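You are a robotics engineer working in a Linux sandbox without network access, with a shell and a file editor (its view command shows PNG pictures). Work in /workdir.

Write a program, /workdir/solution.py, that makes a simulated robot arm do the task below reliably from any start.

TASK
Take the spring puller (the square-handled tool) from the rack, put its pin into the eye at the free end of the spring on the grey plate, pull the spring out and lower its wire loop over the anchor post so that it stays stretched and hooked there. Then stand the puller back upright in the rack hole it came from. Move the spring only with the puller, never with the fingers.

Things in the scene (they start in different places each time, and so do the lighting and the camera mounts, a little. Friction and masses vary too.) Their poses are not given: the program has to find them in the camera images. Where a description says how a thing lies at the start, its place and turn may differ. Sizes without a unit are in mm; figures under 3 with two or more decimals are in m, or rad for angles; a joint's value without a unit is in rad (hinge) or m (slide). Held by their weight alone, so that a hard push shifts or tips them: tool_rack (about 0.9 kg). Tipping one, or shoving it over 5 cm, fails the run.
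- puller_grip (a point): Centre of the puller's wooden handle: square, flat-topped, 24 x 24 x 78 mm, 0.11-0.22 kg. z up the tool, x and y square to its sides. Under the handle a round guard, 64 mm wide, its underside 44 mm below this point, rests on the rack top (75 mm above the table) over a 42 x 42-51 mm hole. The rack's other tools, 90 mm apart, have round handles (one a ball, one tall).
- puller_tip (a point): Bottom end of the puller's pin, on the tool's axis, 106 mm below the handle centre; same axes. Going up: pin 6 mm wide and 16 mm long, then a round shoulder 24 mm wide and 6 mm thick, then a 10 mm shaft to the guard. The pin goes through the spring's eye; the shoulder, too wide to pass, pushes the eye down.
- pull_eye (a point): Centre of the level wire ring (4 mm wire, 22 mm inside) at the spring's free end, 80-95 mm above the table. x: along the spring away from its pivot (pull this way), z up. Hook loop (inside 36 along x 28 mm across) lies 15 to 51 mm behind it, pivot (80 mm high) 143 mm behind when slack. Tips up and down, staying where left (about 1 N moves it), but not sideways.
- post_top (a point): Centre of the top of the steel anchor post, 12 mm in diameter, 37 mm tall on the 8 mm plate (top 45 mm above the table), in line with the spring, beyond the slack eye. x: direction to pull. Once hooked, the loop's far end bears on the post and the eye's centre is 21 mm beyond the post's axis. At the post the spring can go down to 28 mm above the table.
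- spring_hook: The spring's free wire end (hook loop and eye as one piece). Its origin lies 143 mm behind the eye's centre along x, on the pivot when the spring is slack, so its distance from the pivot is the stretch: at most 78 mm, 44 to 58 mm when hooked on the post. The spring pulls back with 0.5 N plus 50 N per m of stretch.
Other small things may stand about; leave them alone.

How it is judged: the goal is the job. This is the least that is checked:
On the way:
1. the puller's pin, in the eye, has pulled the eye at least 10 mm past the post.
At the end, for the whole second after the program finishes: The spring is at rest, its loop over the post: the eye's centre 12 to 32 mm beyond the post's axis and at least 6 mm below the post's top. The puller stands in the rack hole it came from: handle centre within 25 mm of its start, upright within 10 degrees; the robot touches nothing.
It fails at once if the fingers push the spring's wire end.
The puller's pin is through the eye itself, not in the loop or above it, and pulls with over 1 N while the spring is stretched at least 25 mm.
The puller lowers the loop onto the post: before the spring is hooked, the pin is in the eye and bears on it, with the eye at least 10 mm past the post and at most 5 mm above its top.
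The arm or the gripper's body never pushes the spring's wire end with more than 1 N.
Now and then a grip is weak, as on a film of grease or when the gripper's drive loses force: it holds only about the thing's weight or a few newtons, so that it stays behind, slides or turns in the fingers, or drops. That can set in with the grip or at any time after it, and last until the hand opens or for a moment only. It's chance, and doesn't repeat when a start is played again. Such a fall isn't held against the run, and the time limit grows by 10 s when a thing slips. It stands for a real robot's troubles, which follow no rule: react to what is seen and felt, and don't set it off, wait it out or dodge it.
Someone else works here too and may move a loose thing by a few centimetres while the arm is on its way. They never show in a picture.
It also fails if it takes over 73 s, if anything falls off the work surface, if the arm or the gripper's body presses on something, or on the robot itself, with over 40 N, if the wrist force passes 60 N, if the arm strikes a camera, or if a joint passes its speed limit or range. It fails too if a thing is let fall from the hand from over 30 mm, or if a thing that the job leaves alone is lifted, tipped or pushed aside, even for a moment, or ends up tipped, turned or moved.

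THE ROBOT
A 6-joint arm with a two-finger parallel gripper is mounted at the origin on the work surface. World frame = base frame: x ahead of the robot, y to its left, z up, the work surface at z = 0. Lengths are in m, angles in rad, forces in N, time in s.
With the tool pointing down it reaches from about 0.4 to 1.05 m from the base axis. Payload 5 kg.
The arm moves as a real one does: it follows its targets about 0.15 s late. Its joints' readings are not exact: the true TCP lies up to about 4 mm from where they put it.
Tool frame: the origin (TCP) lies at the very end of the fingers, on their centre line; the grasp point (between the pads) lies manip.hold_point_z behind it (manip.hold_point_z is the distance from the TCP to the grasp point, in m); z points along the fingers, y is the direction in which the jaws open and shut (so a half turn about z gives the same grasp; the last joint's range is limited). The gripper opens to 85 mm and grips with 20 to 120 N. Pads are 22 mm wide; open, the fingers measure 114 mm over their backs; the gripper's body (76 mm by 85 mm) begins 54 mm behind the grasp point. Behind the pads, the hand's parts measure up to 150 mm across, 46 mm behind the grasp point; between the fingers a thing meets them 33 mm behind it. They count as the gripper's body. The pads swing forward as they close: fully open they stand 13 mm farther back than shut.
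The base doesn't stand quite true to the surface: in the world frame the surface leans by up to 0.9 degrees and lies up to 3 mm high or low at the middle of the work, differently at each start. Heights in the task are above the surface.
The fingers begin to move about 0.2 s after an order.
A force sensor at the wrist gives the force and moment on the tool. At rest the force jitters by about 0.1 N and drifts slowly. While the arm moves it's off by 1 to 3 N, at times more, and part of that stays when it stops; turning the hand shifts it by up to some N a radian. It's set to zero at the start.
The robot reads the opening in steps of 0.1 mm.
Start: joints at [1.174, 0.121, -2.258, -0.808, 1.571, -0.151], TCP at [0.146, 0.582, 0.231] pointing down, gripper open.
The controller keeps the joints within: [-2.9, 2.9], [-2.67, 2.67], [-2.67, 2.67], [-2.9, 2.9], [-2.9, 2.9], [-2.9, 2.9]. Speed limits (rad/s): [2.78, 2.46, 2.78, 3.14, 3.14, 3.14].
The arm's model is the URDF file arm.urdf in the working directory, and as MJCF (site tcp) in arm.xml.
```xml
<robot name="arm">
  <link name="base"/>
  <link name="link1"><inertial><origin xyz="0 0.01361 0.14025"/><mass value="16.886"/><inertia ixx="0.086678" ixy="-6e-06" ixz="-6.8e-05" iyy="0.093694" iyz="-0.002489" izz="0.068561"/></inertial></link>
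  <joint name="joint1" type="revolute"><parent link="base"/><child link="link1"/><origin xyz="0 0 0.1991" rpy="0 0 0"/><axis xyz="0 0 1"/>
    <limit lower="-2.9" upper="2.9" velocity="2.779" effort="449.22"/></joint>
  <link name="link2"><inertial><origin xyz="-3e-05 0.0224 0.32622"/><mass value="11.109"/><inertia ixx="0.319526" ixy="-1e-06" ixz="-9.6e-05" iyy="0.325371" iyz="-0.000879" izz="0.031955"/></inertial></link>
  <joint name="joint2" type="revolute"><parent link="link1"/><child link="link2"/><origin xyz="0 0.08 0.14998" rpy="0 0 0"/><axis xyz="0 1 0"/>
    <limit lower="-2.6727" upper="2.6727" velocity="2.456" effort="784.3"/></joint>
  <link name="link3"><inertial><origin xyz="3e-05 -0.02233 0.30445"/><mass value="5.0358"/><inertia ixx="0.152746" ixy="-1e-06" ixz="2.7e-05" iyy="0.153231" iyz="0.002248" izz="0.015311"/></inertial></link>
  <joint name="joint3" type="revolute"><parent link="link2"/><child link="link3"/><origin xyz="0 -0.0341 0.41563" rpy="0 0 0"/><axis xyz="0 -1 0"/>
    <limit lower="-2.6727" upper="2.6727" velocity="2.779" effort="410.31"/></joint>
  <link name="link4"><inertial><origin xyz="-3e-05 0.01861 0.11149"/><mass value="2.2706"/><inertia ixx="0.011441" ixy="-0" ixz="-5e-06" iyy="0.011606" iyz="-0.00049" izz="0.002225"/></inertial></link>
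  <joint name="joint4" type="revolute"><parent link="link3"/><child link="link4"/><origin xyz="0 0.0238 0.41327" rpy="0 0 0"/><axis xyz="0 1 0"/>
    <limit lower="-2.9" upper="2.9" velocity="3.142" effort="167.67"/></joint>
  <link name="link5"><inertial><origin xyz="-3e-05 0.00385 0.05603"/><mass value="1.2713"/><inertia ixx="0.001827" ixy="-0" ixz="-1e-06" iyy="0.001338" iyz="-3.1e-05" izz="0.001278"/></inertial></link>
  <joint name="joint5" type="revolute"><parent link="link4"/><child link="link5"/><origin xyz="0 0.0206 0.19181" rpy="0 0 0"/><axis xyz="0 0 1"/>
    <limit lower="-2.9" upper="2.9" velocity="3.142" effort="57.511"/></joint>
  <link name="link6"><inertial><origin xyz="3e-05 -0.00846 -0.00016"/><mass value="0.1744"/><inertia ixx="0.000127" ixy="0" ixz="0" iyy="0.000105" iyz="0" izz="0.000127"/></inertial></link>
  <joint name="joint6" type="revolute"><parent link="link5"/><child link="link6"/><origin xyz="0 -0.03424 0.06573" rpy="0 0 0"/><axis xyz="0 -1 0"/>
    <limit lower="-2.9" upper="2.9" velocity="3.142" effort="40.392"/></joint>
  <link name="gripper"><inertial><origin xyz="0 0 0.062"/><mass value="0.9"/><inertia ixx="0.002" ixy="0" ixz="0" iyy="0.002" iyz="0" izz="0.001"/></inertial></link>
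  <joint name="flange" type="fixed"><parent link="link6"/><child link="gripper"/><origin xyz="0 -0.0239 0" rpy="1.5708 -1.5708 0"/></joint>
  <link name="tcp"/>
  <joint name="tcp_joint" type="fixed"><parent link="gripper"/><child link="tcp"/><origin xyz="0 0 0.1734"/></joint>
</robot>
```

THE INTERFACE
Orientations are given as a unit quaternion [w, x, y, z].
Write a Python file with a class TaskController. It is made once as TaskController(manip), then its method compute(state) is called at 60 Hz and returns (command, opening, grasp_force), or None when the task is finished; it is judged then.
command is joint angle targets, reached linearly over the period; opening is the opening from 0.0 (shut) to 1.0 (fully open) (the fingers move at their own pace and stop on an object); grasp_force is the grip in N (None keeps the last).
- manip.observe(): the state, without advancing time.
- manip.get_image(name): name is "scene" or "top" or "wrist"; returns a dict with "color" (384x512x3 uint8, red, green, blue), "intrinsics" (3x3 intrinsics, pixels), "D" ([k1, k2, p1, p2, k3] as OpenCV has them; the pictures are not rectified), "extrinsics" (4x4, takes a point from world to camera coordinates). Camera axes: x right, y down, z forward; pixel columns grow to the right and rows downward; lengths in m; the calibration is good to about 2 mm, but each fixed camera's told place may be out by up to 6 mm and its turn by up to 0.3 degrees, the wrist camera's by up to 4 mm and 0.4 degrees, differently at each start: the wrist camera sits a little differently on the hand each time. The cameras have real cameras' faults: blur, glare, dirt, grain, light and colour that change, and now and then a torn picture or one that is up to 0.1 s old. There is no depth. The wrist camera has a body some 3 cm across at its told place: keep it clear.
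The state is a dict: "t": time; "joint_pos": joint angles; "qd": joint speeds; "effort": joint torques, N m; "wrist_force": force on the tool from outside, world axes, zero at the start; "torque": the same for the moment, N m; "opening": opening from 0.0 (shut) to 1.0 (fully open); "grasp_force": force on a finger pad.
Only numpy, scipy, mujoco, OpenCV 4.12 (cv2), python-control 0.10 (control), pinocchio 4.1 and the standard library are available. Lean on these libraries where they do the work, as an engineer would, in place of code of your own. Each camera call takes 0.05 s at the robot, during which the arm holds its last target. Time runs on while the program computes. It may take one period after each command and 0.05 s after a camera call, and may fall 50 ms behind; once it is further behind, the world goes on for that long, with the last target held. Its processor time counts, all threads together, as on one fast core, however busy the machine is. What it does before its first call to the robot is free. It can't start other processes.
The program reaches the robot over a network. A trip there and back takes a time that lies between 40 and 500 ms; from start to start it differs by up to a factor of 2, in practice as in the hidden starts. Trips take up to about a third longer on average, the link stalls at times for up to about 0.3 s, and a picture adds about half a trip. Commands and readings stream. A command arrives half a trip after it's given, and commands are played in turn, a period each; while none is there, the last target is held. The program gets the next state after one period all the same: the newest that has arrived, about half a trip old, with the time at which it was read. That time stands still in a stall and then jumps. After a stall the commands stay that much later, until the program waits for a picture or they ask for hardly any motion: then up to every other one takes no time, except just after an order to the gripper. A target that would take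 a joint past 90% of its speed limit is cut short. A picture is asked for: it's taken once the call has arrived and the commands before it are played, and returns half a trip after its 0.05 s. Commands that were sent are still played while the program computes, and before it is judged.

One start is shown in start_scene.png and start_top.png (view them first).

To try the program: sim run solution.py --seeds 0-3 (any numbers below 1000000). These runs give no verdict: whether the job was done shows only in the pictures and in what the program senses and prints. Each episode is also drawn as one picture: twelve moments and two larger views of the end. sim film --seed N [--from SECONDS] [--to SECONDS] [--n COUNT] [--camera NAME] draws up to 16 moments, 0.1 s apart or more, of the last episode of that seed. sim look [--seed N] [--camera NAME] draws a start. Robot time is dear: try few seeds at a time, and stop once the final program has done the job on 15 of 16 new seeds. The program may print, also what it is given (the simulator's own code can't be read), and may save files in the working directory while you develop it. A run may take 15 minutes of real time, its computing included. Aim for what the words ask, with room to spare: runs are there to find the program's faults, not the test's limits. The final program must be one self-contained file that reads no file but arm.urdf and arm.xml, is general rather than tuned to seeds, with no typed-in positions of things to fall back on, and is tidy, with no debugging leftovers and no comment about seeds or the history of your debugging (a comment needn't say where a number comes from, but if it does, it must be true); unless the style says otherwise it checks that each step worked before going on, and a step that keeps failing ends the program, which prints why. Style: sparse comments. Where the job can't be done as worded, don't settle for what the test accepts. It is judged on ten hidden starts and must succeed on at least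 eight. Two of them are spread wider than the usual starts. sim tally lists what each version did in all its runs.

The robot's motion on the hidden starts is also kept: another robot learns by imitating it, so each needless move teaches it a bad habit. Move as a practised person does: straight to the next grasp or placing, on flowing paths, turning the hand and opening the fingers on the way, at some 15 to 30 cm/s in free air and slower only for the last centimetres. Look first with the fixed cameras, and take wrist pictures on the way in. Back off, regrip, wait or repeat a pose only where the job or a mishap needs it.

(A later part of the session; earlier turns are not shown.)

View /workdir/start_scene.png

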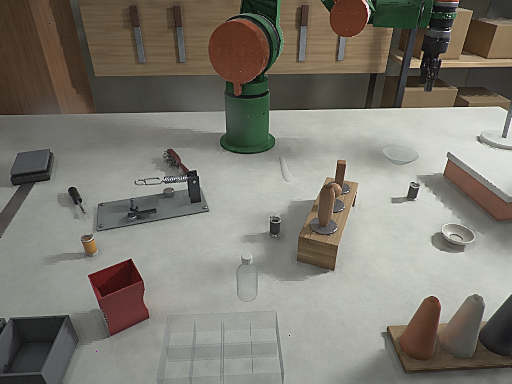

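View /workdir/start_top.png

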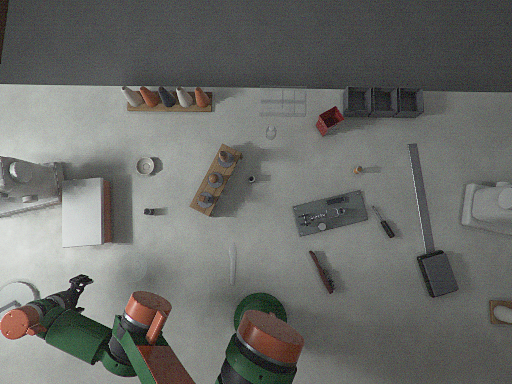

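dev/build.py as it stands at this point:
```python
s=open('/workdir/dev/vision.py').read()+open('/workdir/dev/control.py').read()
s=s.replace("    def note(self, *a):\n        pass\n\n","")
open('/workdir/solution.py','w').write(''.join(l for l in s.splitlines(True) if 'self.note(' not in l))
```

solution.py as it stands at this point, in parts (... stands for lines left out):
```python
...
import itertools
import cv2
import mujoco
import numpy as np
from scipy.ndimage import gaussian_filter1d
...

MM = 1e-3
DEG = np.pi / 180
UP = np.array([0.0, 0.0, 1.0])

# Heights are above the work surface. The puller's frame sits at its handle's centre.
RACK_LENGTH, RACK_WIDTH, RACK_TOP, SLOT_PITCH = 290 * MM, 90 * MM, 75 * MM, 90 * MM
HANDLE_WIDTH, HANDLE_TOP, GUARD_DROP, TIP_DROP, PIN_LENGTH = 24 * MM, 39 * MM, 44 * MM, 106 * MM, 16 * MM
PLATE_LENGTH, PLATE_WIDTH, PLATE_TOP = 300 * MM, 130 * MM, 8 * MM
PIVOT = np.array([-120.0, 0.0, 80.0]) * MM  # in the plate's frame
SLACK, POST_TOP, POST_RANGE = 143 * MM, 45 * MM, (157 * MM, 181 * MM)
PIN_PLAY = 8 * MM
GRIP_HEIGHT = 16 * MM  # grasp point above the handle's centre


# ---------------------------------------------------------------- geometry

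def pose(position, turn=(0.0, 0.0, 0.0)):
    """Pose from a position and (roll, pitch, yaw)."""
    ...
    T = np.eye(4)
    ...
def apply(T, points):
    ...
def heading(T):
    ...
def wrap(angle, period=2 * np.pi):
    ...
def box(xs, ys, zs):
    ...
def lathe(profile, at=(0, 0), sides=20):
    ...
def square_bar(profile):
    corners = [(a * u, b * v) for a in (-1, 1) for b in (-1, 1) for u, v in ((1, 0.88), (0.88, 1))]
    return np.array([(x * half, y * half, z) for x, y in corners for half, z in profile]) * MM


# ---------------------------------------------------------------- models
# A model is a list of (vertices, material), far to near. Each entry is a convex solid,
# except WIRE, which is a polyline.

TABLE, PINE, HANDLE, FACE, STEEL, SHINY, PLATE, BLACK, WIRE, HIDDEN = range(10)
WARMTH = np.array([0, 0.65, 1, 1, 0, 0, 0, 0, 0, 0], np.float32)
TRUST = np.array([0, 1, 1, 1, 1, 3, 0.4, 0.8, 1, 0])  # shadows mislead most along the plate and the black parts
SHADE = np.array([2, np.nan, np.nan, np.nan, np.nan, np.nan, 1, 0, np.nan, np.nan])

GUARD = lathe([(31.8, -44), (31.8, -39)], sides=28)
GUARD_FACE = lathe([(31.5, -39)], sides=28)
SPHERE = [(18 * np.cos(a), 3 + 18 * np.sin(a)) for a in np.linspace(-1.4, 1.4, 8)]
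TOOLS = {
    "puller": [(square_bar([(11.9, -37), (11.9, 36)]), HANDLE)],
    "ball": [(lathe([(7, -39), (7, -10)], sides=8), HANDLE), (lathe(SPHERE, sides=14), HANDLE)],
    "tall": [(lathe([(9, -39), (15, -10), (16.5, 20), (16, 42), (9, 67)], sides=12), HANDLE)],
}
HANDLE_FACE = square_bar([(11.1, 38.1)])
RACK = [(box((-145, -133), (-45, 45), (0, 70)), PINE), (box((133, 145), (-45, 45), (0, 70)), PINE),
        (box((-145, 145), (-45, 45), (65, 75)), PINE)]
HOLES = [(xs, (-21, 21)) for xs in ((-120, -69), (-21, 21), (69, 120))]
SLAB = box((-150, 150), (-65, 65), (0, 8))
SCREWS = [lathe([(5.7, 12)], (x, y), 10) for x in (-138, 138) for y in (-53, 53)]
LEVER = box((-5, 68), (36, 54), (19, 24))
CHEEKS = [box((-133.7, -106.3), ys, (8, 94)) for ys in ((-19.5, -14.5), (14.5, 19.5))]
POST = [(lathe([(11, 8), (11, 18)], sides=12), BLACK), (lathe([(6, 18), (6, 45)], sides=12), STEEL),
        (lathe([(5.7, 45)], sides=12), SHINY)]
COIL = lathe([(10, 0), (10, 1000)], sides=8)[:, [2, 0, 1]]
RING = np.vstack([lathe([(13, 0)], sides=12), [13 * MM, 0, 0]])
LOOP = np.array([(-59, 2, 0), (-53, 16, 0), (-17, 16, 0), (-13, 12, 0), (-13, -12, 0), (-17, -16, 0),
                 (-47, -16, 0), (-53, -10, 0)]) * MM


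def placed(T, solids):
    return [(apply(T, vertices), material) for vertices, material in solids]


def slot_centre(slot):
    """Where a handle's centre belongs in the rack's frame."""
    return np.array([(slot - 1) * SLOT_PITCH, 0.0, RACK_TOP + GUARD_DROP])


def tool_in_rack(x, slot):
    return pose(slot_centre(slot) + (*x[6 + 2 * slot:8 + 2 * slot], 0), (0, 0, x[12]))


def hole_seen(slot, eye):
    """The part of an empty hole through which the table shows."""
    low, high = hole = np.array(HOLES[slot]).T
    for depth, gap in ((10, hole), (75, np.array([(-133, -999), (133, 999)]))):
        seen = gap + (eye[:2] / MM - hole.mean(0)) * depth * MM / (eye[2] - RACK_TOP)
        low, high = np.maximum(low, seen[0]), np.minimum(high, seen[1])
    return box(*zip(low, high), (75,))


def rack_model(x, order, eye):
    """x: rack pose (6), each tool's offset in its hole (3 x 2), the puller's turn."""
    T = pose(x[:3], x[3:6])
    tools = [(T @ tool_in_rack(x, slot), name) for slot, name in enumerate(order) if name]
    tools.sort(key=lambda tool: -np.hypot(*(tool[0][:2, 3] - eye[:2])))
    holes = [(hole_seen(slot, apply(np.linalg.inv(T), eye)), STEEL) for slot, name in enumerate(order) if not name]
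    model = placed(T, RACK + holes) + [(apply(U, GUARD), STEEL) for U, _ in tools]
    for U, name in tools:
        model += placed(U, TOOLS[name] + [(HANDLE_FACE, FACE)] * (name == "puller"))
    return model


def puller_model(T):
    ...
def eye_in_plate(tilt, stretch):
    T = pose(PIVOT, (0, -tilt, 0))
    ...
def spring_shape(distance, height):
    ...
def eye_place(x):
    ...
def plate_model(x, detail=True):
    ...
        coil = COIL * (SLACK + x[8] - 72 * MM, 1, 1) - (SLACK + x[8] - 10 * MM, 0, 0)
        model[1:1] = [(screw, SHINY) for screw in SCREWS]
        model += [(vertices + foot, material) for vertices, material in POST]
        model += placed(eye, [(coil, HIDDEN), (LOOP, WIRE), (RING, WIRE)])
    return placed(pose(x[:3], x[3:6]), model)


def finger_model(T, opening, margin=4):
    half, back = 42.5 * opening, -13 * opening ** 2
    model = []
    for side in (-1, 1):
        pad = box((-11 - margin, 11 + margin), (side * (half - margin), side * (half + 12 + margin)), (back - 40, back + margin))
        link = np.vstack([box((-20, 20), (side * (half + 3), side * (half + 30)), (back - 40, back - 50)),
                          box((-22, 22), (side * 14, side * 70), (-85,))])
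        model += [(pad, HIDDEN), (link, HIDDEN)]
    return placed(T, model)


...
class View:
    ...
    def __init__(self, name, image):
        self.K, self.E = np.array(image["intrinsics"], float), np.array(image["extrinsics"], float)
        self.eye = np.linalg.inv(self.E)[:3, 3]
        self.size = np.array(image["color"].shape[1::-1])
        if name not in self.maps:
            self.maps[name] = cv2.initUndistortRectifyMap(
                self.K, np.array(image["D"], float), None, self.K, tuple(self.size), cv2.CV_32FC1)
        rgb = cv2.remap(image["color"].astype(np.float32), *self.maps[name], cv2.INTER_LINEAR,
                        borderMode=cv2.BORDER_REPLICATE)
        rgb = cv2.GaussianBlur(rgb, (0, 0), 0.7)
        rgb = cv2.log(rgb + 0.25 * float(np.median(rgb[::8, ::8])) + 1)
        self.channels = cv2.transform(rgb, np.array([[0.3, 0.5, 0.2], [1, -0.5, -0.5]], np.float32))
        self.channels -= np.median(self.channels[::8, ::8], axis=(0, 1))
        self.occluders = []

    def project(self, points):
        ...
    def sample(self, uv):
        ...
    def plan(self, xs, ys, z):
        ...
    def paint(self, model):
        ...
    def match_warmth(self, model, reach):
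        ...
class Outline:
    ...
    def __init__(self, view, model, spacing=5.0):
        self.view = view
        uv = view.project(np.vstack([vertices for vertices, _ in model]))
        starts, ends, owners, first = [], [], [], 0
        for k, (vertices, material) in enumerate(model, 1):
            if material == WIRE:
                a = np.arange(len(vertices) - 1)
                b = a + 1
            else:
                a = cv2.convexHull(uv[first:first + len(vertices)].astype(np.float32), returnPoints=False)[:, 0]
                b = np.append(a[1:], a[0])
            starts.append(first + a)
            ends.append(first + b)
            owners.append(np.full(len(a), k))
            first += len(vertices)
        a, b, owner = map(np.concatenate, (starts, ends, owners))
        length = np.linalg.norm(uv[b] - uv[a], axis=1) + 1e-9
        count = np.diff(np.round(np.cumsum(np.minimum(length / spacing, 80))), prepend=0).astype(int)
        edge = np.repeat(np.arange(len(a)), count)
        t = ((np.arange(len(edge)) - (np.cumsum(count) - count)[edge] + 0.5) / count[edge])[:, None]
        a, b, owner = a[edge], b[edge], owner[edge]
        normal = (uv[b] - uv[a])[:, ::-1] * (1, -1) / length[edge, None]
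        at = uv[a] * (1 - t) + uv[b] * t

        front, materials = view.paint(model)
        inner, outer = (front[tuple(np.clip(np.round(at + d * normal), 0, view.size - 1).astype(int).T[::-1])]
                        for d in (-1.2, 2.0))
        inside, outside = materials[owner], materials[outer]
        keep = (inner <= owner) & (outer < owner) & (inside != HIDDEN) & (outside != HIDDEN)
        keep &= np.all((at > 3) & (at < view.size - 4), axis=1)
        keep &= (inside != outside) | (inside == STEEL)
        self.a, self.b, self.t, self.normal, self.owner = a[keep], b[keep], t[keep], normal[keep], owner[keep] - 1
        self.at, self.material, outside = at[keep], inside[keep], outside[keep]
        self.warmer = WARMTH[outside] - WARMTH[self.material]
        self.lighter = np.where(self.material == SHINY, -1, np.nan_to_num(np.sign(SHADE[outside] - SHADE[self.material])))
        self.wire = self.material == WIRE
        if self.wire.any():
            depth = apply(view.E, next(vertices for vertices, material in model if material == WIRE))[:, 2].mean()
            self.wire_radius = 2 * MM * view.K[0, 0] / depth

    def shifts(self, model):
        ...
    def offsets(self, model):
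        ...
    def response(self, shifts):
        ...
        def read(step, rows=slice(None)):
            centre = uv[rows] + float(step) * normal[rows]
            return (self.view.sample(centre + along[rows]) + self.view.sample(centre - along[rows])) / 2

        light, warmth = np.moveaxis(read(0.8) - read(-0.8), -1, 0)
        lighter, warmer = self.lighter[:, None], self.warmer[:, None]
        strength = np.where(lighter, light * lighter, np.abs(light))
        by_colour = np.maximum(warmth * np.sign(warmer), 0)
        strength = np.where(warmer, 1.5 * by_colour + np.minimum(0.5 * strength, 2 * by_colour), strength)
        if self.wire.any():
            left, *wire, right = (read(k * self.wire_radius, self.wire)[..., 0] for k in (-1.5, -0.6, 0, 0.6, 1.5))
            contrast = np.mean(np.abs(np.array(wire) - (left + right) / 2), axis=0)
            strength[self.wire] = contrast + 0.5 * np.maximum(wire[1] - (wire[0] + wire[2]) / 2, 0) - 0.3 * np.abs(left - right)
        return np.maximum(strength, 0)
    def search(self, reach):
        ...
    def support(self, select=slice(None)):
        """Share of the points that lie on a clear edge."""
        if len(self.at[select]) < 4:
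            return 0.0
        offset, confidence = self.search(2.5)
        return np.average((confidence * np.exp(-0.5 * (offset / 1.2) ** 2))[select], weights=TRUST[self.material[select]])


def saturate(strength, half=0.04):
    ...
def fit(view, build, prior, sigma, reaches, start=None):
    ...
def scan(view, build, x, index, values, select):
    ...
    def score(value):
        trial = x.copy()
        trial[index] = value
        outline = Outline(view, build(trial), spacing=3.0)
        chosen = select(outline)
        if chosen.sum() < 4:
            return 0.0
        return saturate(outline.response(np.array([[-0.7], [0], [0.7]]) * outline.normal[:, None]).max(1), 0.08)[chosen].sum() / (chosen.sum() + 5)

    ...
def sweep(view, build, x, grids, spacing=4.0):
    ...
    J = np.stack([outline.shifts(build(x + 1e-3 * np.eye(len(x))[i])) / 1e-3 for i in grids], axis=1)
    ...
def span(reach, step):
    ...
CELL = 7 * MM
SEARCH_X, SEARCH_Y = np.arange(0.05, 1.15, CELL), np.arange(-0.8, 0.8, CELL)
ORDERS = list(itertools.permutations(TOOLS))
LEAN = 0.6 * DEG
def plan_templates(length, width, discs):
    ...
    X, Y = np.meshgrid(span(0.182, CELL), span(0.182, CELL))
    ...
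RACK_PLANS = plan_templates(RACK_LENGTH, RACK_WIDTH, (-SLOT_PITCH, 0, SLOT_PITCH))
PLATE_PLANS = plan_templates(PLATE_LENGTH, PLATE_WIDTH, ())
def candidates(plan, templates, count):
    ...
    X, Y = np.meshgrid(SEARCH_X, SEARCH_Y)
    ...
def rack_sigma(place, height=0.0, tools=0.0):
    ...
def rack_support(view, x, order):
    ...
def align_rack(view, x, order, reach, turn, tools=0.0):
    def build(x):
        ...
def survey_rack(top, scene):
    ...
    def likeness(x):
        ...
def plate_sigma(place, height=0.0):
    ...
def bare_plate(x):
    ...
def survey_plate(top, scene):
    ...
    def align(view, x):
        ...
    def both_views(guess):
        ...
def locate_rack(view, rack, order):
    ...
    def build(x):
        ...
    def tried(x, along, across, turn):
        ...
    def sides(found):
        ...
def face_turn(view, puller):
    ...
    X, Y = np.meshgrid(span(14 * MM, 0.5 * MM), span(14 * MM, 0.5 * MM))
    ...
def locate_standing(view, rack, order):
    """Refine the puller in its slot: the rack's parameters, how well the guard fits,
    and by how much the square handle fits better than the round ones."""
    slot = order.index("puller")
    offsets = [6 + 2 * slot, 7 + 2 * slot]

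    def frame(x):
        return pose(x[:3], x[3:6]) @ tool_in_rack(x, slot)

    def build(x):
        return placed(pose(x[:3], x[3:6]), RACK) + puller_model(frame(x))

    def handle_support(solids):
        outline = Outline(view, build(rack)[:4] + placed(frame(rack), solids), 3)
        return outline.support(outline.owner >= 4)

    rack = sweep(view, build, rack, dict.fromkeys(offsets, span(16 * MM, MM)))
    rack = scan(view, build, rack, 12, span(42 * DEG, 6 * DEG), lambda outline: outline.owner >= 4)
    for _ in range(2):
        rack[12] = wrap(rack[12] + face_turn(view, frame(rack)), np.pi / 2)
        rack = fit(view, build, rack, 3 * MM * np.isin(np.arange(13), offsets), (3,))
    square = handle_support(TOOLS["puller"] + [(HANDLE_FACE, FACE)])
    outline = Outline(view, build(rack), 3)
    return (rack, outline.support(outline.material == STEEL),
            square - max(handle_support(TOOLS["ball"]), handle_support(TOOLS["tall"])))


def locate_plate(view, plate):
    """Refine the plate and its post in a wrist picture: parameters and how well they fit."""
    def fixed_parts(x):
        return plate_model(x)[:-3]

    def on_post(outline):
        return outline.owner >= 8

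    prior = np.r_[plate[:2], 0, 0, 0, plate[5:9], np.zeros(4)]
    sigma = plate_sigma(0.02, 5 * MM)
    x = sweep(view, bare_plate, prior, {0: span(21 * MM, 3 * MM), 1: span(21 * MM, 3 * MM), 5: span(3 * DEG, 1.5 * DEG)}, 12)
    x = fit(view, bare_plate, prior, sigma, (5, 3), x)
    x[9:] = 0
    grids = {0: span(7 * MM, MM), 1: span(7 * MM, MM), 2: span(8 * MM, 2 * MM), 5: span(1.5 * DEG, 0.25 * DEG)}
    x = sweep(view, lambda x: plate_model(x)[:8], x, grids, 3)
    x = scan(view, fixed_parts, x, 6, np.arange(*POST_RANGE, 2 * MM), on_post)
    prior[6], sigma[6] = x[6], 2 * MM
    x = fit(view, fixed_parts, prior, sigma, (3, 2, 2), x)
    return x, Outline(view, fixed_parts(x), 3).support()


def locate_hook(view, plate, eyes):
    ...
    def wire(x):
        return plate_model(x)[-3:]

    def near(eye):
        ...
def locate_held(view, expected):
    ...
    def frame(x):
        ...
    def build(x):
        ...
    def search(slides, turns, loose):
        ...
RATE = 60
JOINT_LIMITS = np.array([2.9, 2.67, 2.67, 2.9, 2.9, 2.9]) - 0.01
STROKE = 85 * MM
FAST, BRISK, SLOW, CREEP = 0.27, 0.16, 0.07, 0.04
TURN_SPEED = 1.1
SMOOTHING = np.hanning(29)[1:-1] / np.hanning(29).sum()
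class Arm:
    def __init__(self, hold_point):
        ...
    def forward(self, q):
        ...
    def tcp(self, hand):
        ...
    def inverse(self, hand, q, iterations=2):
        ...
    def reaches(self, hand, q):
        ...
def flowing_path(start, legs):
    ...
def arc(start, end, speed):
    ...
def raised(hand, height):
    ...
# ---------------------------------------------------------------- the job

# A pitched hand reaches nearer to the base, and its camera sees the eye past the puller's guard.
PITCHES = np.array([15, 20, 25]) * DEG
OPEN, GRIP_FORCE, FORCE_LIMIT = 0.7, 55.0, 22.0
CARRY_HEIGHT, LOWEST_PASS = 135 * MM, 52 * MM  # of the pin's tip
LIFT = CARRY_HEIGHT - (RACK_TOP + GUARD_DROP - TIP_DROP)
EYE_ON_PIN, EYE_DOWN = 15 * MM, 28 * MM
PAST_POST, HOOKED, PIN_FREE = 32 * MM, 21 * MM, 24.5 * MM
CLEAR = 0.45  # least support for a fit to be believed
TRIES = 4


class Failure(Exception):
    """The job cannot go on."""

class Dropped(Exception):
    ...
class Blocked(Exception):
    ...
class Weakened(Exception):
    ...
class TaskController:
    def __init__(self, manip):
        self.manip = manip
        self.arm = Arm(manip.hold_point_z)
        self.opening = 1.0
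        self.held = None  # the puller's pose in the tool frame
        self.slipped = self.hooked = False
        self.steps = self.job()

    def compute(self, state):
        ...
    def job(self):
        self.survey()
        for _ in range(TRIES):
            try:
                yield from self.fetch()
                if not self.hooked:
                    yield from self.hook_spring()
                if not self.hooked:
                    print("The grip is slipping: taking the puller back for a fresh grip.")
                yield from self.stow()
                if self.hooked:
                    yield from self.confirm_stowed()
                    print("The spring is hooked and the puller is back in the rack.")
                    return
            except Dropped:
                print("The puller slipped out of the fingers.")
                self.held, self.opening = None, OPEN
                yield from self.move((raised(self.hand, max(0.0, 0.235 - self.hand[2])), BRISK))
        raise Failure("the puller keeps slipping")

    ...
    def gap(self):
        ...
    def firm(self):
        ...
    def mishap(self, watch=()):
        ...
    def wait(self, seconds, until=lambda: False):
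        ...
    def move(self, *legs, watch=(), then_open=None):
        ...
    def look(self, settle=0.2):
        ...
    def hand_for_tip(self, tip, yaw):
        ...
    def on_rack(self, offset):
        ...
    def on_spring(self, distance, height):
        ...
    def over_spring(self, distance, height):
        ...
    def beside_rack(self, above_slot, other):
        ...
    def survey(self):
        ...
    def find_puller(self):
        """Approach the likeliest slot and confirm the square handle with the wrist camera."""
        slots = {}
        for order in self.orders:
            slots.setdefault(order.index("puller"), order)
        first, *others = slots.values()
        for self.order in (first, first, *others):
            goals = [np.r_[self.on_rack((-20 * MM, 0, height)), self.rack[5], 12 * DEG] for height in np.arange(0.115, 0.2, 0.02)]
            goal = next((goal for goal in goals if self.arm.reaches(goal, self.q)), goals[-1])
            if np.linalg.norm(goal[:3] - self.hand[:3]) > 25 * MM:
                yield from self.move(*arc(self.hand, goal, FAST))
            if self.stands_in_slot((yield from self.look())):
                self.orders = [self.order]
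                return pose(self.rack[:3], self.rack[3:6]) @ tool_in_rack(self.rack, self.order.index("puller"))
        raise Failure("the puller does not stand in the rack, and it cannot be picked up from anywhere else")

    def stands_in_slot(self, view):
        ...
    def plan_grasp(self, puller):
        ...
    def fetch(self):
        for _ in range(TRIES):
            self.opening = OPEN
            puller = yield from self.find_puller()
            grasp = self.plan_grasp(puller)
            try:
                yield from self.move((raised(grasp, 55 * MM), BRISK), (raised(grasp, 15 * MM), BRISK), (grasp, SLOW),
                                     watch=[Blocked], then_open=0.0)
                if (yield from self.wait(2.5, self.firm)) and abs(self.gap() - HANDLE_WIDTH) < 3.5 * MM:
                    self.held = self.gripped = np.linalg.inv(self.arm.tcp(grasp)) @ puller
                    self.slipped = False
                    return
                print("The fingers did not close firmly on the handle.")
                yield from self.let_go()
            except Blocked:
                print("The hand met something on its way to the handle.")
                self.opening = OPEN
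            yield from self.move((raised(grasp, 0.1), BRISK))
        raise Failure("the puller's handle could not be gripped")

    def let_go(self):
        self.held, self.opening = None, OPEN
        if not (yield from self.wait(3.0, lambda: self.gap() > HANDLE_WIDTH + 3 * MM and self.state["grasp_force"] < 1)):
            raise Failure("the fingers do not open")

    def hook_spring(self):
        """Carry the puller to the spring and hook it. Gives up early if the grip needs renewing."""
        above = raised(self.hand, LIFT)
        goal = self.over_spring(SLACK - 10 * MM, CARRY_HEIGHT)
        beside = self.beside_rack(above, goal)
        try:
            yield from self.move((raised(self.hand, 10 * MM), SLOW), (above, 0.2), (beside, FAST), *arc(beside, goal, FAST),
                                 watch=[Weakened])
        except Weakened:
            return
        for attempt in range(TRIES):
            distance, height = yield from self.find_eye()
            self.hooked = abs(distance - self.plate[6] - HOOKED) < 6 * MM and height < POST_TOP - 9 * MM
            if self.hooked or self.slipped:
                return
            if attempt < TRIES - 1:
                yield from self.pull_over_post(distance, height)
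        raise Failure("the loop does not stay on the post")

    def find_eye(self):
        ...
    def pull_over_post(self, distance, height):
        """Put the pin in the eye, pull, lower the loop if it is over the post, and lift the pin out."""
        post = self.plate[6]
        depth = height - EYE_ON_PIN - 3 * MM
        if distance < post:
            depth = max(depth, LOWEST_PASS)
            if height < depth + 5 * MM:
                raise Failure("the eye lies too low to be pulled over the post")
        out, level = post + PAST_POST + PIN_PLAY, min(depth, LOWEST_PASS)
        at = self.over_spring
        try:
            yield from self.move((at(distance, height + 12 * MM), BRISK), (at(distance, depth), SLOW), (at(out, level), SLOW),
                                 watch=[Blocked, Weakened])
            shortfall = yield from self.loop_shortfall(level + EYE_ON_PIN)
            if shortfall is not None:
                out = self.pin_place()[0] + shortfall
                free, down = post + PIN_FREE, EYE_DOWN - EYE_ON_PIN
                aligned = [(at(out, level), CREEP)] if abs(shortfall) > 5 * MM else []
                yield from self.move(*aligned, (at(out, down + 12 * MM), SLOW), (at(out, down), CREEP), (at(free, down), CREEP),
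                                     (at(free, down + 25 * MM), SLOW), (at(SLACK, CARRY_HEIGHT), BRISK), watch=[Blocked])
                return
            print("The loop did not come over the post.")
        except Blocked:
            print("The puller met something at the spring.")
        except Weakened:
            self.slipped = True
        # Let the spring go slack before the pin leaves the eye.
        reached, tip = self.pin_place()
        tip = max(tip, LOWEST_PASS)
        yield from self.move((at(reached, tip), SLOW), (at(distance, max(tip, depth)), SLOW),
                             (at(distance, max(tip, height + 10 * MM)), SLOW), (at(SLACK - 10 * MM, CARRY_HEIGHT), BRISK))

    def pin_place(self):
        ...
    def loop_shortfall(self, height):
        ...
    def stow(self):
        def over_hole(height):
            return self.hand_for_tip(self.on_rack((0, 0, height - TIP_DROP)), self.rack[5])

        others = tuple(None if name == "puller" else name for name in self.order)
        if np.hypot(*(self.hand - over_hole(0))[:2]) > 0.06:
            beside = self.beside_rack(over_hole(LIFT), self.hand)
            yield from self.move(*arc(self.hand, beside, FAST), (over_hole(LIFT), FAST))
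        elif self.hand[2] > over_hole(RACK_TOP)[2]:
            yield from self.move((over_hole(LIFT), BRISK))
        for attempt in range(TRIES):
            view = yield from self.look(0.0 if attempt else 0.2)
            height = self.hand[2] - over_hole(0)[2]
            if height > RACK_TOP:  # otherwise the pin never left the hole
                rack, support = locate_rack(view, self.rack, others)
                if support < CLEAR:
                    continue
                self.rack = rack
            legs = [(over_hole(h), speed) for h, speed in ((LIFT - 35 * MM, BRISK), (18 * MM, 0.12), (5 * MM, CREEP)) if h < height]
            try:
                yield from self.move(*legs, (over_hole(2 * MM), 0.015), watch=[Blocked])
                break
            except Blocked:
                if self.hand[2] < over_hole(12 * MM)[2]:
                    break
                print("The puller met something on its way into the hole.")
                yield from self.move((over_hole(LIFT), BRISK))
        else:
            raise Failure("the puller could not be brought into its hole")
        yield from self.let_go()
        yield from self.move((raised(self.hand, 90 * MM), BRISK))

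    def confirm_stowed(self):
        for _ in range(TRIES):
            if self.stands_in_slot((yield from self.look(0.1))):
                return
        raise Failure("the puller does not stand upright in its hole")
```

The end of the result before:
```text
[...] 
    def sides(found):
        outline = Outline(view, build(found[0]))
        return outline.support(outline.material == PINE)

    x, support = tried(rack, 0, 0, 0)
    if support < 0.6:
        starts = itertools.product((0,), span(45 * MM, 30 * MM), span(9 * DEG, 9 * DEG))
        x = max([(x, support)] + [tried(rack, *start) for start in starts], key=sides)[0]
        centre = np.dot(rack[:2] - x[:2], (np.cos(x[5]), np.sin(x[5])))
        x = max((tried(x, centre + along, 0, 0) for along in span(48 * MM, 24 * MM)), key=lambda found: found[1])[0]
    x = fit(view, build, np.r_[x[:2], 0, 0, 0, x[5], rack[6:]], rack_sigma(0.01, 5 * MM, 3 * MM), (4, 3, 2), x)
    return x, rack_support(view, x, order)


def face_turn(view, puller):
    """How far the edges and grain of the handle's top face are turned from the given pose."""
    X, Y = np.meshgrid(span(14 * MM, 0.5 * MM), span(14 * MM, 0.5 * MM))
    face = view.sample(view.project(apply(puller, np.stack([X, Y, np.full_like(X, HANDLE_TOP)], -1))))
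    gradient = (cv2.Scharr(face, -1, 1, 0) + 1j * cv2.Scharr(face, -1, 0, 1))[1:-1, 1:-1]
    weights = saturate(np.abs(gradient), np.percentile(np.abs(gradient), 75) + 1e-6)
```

```bash
cd /workdir; python - <<'E'
import re
def rep(s,pairs):
    for a,b in pairs:
        assert a in s,a
        s=s.replace(a,b)
    return s
s=open('dev/vision.py').read()
s=s.replace("view.eye","view.origin").replace("self.eye =","self.origin =")
s=rep(s,[
("HANDLE_WIDTH, HANDLE_TOP, GUARD_DROP, TIP_DROP, PIN_LENGTH = 24 * MM, 39 * MM, 44 * MM, 106 * MM, 16 * MM","HANDLE_WIDTH, HANDLE_TOP, GUARD_DROP, TIP_DROP = 24 * MM, 39 * MM, 44 * MM, 106 * MM"),
("PIN_PLAY = 8 * MM\n","PIN_PLAY = 8 * MM  # from the eye's centre to the pulling pin's axis\n"),
("def hole_seen(slot, eye):","def hole_seen(slot, camera):"),
("(eye[:2] / MM - hole.mean(0)) * depth * MM / (eye[2] - RACK_TOP)","(camera[:2] / MM - hole.mean(0)) * depth * MM / (camera[2] - RACK_TOP)"),
("def rack_model(x, order, eye):","def rack_model(x, order, camera):"),("- eye[:2])))","- camera[:2])))"),
("apply(np.linalg.inv(T), eye))","apply(np.linalg.inv(T), camera))"),
("# except WIRE, which is a polyline.","# except WIRE, which is a polyline. Shapes are typed in mm."),
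('''        pad = box((-11 - margin, 11 + margin), (side * (half - margin), side * (half + 12 + margin)), (back - 40, back + margin))
''','''        pad = box((-15, 15), (side * (half - 4), side * (half + 16)), (back - 40, back + 4))
'''),
("def finger_model(T, opening, margin=4):\n",'def finger_model(T, opening):\n    """A generous mask for the fingers."""\n'),
('''        self.lighter = np.where(self.material == SHINY, -1, np.nan_to_num(np.sign(SHADE[outside] - SHADE[self.material])))
''','''        self.lighter = np.nan_to_num(np.sign(SHADE[outside] - SHADE[self.material]))
        self.lighter[self.material == SHINY] = -1
'''),
('''            strength[self.wire] = contrast + 0.5 * np.maximum(wire[1] - (wire[0] + wire[2]) / 2, 0) - 0.3 * np.abs(left - right)
''','''            highlight = np.maximum(wire[1] - (wire[0] + wire[2]) / 2, 0)
            strength[self.wire] = contrast + 0.5 * highlight - 0.3 * np.abs(left - right)
'''),
('''        return np.average((confidence * np.exp(-0.5 * (offset / 1.2) ** 2))[select], weights=TRUST[self.material[select]])
''','''        on_edge = confidence * np.exp(-0.5 * (offset / 1.2) ** 2)
        return np.average(on_edge[select], weights=TRUST[self.material[select]])
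'''),
('''        return saturate(outline.response(np.array([[-0.7], [0], [0.7]]) * outline.normal[:, None]).max(1), 0.08)[chosen].sum() / (chosen.sum() + 5)
''','''        strength = outline.response(np.array([[-0.7], [0], [0.7]]) * outline.normal[:, None]).max(1)
        return saturate(strength[chosen], 0.08).sum() / (chosen.sum() + 5)
'''),
('''    x = sweep(view, bare_plate, prior, {0: span(21 * MM, 3 * MM), 1: span(21 * MM, 3 * MM), 5: span(3 * DEG, 1.5 * DEG)}, 12)
    x = fit(view, bare_plate, prior, sigma, (5, 3), x)
''','''    grids = {0: span(24 * MM, 3 * MM), 1: span(24 * MM, 3 * MM), 5: span(3 * DEG, 1.5 * DEG)}
    x = fit(view, bare_plate, prior, sigma, (5, 3), sweep(view, bare_plate, prior, grids, 12))
'''),
("plate_model(x)[:-3]","plate_model(x)[:FIRST_OF_SPRING]"),("plate_model(x)[-3:]","plate_model(x)[FIRST_OF_SPRING:]"),
("outline.owner >= 8","outline.owner >= FIRST_OF_POST"),("plate_model(x)[:8]","plate_model(x)[:FIRST_OF_POST]"),
("def placed(T, solids):","def placed(T, solids):"),
("                 (-47, -16, 0), (-53, -10, 0)]) * MM\n","                 (-47, -16, 0), (-53, -10, 0)]) * MM\nFIRST_OF_POST = 2 + len(SCREWS) + len(CHEEKS)  # places in plate_model's list\nFIRST_OF_SPRING = FIRST_OF_POST + len(POST)\n"),
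('''        outline = Outline(view, build(rack)[:4] + placed(frame(rack), solids), 3)
        return outline.support(outline.owner >= 4)
''','''        outline = Outline(view, build(rack)[:len(RACK) + 1] + placed(frame(rack), solids), 3)
        return outline.support(on_handle(outline))
'''),
("    def handle_support(solids):","    def on_handle(outline):\n        return outline.owner > len(RACK)\n\n    def handle_support(solids):"),
("lambda outline: outline.owner >= 4)","on_handle)"),
])
open('dev/vision.py','w').write(s)

s=open('dev/control.py').read()
s=rep(s,[
("EYE_ON_PIN, EYE_DOWN = 15 * MM, 28 * MM\n","EYE_ON_PIN = 15 * MM  # above the tip, when against the shoulder\nEYE_DOWN = 28 * MM\n"),
("PAST_POST, HOOKED, PIN_FREE = 32 * MM, 21 * MM, 24.5 * MM\n","PAST_POST, HOOKED = 32 * MM, 21 * MM  # the eye beyond the post, while lowering and once hooked\nPIN_FREE = 24.5 * MM  # the pin beyond the post: off the wire, its shoulder clear of the post\n"),
('''            try:
                yield from self.fetch()
                if not self.hooked:
                    yield from self.hook_spring()
                if not self.hooked:
                    print("The grip is slipping: taking the puller back for a fresh grip.")
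                yield from self.stow()
                if self.hooked:
                    yield from self.confirm_stowed()
                    print("The spring is hooked and the puller is back in the rack.")
                    return
            except Dropped:
                print("The puller slipped out of the fingers.")
                self.held, self.opening = None, OPEN
                yield from self.move((raised(self.hand, max(0.0, 0.235 - self.hand[2])), BRISK))
        raise''','''            try:
                yield from self.fetch()
                yield from self.hook_spring()
                if not self.hooked:
                    print("The grip is slipping: taking the puller back for a fresh grip.")
                yield from self.stow()
            except Dropped:
                print("The puller slipped out of the fingers.")
                self.held, self.opening = None, OPEN
                yield from self.move((raised(self.hand, max(0.0, 0.235 - self.hand[2])), BRISK))
            if self.hooked:
                yield from self.find_puller()
                print("The spring is hooked and the puller stands in its hole.")
                return
        raise'''),
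('''        for self.order in (first, first, *others):
            goals = [np.r_[self.on_rack((-20 * MM, 0, height)), self.rack[5], 12 * DEG] for height in np.arange(0.115, 0.2, 0.02)]
            goal = next((goal for goal in goals if self.arm.reaches(goal, self.q)), goals[-1])
            if np.linalg.norm(goal[:3] - self.hand[:3]) > 25 * MM:
''','''        for order in (first, first, first, *others):
            self.order = order
            lowest = np.r_[self.on_rack((-20 * MM, 0, 115 * MM)), self.rack[5], 12 * DEG]
            goals = [raised(lowest, height) for height in np.arange(0, 0.1, 0.02)]
            goal = next((goal for goal in goals if self.arm.reaches(goal, self.q)), goals[-1])
            if np.hypot(*(goal - self.hand)[:2]) > 32 * MM or self.hand[2] < lowest[2] - 20 * MM:
'''),
("the puller does not stand in the rack, and it cannot be picked up from anywhere else","the puller does not stand in the rack, and a fallen puller is beyond this program"),
('''                yield from self.move((raised(grasp, 55 * MM), BRISK), (raised(grasp, 15 * MM), BRISK), (grasp, SLOW),
                                     watch=[Blocked], then_open=0.0)
''','''                yield from self.move((raised(grasp, 55 * MM), BRISK), (raised(grasp, 15 * MM), BRISK),
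                                     (grasp, SLOW), watch=[Blocked], then_open=0.0)
'''),
('''        if not (yield from self.wait(3.0, lambda: self.gap() > HANDLE_WIDTH + 3 * MM and self.state["grasp_force"] < 1)):
''','''        if not (yield from self.wait(3.0, lambda: self.gap() > HANDLE_WIDTH + 3 * MM and not self.firm())):
'''),
('''            yield from self.move((raised(self.hand, 10 * MM), SLOW), (above, 0.2), (beside, FAST), *arc(beside, goal, FAST),
                                 watch=[Weakened])
''','''            yield from self.move((raised(self.hand, 10 * MM), SLOW), (above, 0.2), (beside, FAST),
                                 *arc(beside, goal, FAST), watch=[Weakened])
'''),
('''            yield from self.move((at(distance, height + 12 * MM), BRISK), (at(distance, depth), SLOW), (at(out, level), SLOW),
                                 watch=[Blocked, Weakened])
''','''            yield from self.move((at(distance, height + 12 * MM), BRISK), (at(distance, depth), SLOW),
                                 (at(out, level), SLOW), watch=[Blocked, Weakened])
'''),
('''                yield from self.move(*aligned, (at(out, down + 12 * MM), SLOW), (at(out, down), CREEP), (at(free, down), CREEP),
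                                     (at(free, down + 25 * MM), SLOW), (at(SLACK, CARRY_HEIGHT), BRISK), watch=[Blocked])
''','''                yield from self.move(*aligned, (at(out, down + 12 * MM), SLOW), (at(out, down), CREEP),
                                     (at(free, down), CREEP), (at(free, down + 25 * MM), SLOW),
                                     (at(SLACK, CARRY_HEIGHT), BRISK), watch=[Blocked])
'''),
('''                             (at(distance, max(tip, height + 10 * MM)), SLOW), (at(SLACK - 10 * MM, CARRY_HEIGHT), BRISK))
''','''                             (at(distance, max(tip, height + 10 * MM)), SLOW), (at(SLACK, CARRY_HEIGHT), BRISK))
'''),
('''            legs = [(over_hole(h), speed) for h, speed in ((LIFT - 35 * MM, BRISK), (18 * MM, 0.12), (5 * MM, CREEP)) if h < height]
''','''            stages = (LIFT - 35 * MM, BRISK), (18 * MM, 0.13), (5 * MM, CREEP)
            legs = [(over_hole(stage), speed) for stage, speed in stages if stage < height]
'''),
("self.move((raised(self.hand, 90 * MM), BRISK))","self.move((raised(self.hand, 95 * MM), BRISK))"),
("        self.held = None  # the puller's pose in the tool frame\n","        self.held = self.gripped = None  # the puller's pose in the tool frame, now and when gripped\n"),
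])
s=s[:s.index("\n    def confirm_stowed")]
open('dev/control.py','w').write(s)
E
python dev/build.py; awk 'length>120{print FILENAME":"FNR": "length}' solution.py; wc -l solution.py; tail -5 solution.py; grep -n -i 'seed\|debug\|note' solution.py; sim run solution.py --seeds 1000-1003
```

```text
1048 solution.py
                yield from self.move((over_hole(LIFT), BRISK))
        else:
            raise Failure("the puller could not be brought into its hole")
        yield from self.let_go()
        yield from self.move((raised(self.hand, 95 * MM), BRISK))
seed 1000: ran (20.99 s, 0.49 s of it while the program computed)
  peaks (forces smoothed over 0.04 s; joint_speed as a share of its limit): {'wrist_N': 16.28, 'joint_speed': 0.23}
  printed:
    The spring is hooked and the puller stands in its hole.
seed 1001: ran (23.12 s, 0.51 s of it while the program computed)
  peaks (forces smoothed over 0.04 s; joint_speed as a share of its limit): {'wrist_N': 17.26, 'joint_speed': 0.27}
  printed:
    The spring is hooked and the puller stands in its hole.
seed 1002: ran (22.57 s, 0.41 s of it while the program computed)
  peaks (forces smoothed over 0.04 s; joint_speed as a share of its limit): {'wrist_N': 7.4, 'joint_speed': 0.24}
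  printed:
    The spring is hooked and the puller stands in its hole.
seed 1003: ran (23.17 s, 0.47 s of it while the program computed)
  peaks (forces smoothed over 0.04 s; joint_speed as a share of its limit): {'wrist_N': 8.09, 'joint_speed': 0.23}
  printed:
    The spring is hooked and the puller stands in its hole.
seed 1000 drawn, picture: /workdir/pics/film_39_1000.png
seed 1001 drawn, picture: /workdir/pics/film_39_1001.png
seed 1002 drawn, picture: /workdir/pics/film_39_1002.png
seed 1003 drawn, picture: /workdir/pics/film_39_1003.png
4 run
```

View /workdir/pics/film_39_1001.png

```bash
cd /workdir; sim film --seed 1001 --from 10 --to 15.5 --n 12 --camera wrist
```

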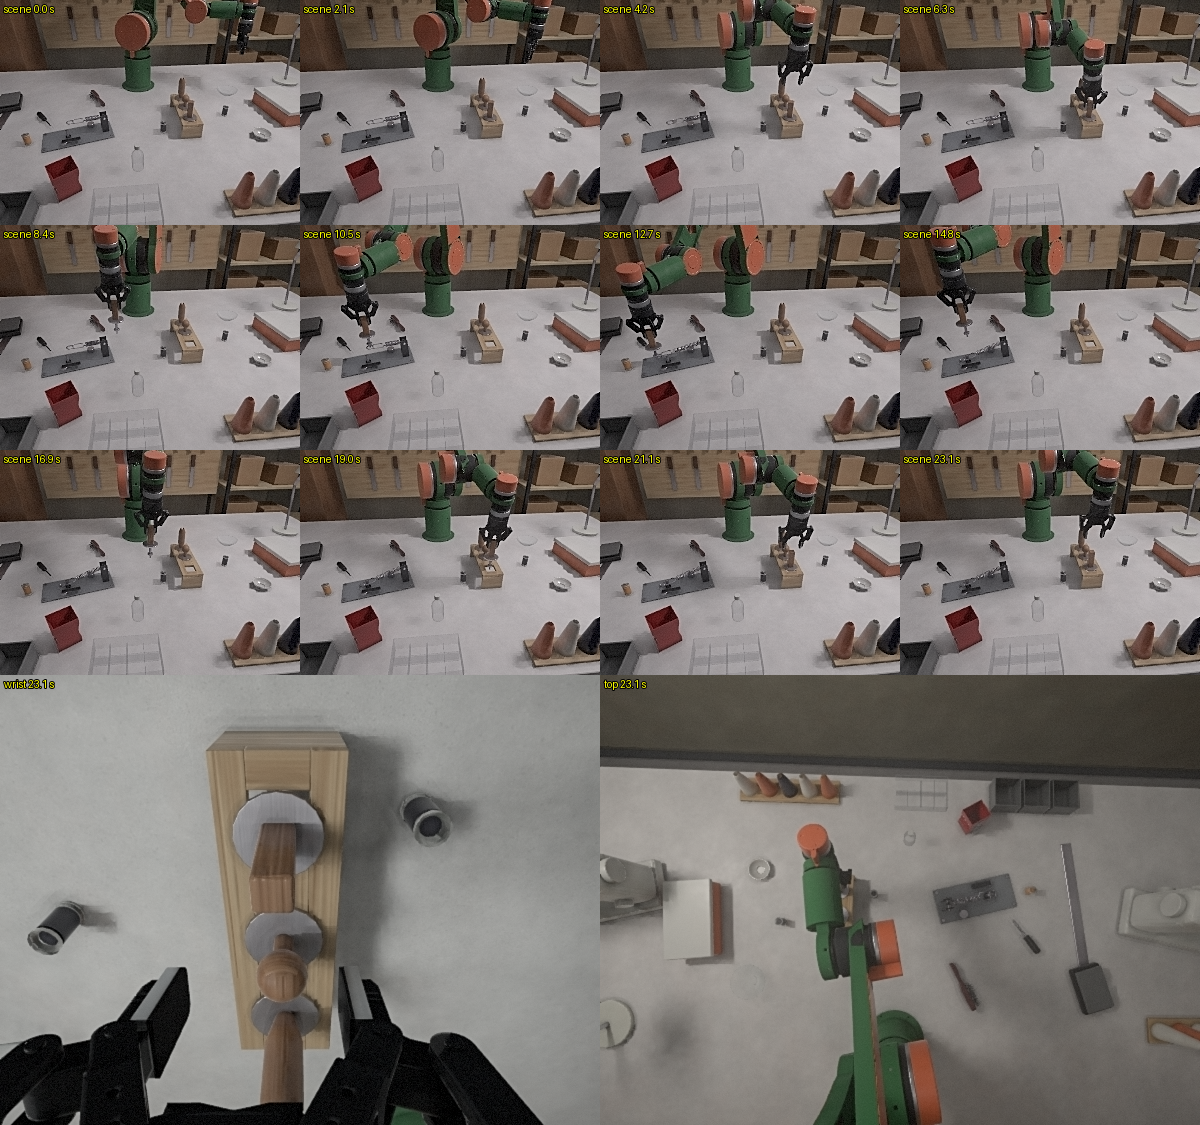

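```text
picture: /workdir/pics/part_0_1001.png
```

View /workdir/pics/part_0_1001.png

```bash
cd /workdir; sim run solution.py --seeds 1004-1009 | grep -v 'printed:'
```

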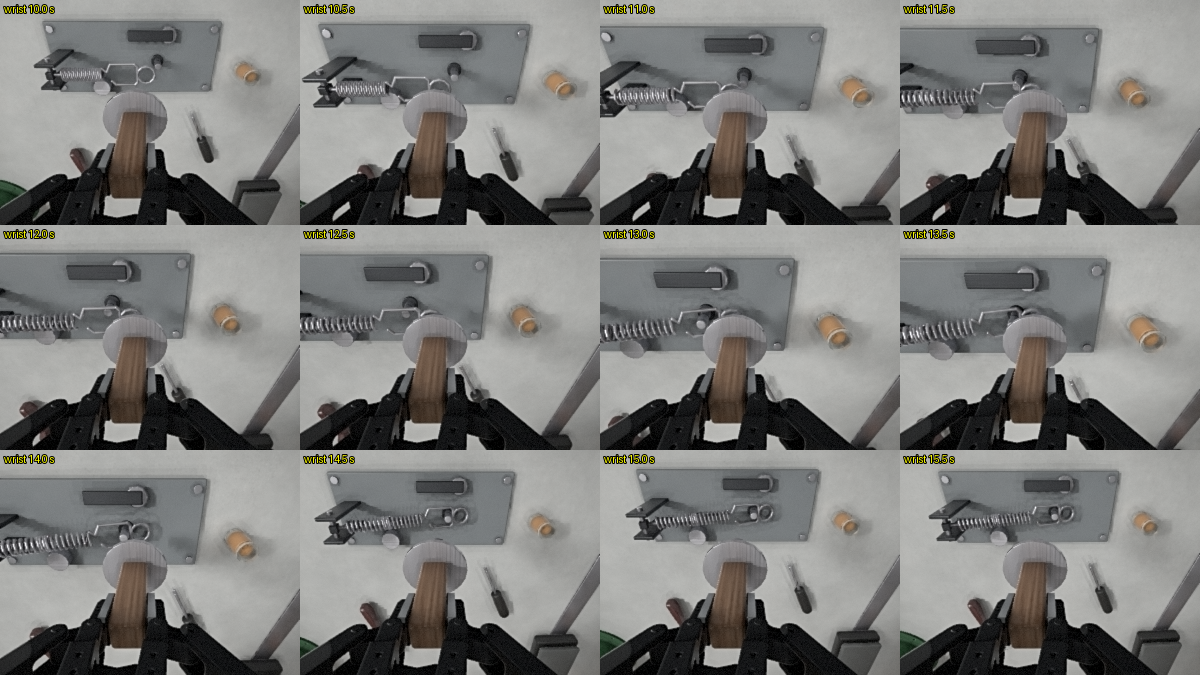

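```text
seed 1004: ran (22.89 s, 0.51 s of it while the program computed)
  peaks (forces smoothed over 0.04 s; joint_speed as a share of its limit): {'wrist_N': 12.65, 'joint_speed': 0.28}
    The spring is hooked and the puller stands in its hole.
seed 1005: ran (22.77 s, 0.56 s of it while the program computed)
  peaks (forces smoothed over 0.04 s; joint_speed as a share of its limit): {'wrist_N': 15.23, 'joint_speed': 0.19}
    The spring is hooked and the puller stands in its hole.
seed 1006: ran (22.02 s, 0.46 s of it while the program computed)
  peaks (forces smoothed over 0.04 s; joint_speed as a share of its limit): {'wrist_N': 11.52, 'joint_speed': 0.19}
    The spring is hooked and the puller stands in its hole.
seed 1007: ran (21.82 s, 0.47 s of it while the program computed)
  peaks (forces smoothed over 0.04 s; joint_speed as a share of its limit): {'wrist_N': 14.61, 'joint_speed': 0.22}
    The spring is hooked and the puller stands in its hole.
seed 1008: ran (22.03 s, 0.47 s of it while the program computed)
  peaks (forces smoothed over 0.04 s; joint_speed as a share of its limit): {'wrist_N': 16.68, 'joint_speed': 0.27}
    The spring is hooked and the puller stands in its hole.
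seed 1009: ran (22.24 s, 0.48 s of it while the program computed)
  peaks (forces smoothed over 0.04 s; joint_speed as a share of its limit): {'wrist_N': 13.65, 'joint_speed': 0.2}
    The spring is hooked and the puller stands in its hole.
seed 1004 drawn, picture: /workdir/pics/film_45_1004.png
seed 1005 drawn, picture: /workdir/pics/film_45_1005.png
seed 1006 drawn, picture: /workdir/pics/film_45_1006.png
seed 1007 drawn, picture: /workdir/pics/film_45_1007.png
seed 1008 drawn, picture: /workdir/pics/film_45_1008.png
seed 1009 drawn, picture: /workdir/pics/film_45_1009.png
6 run
```

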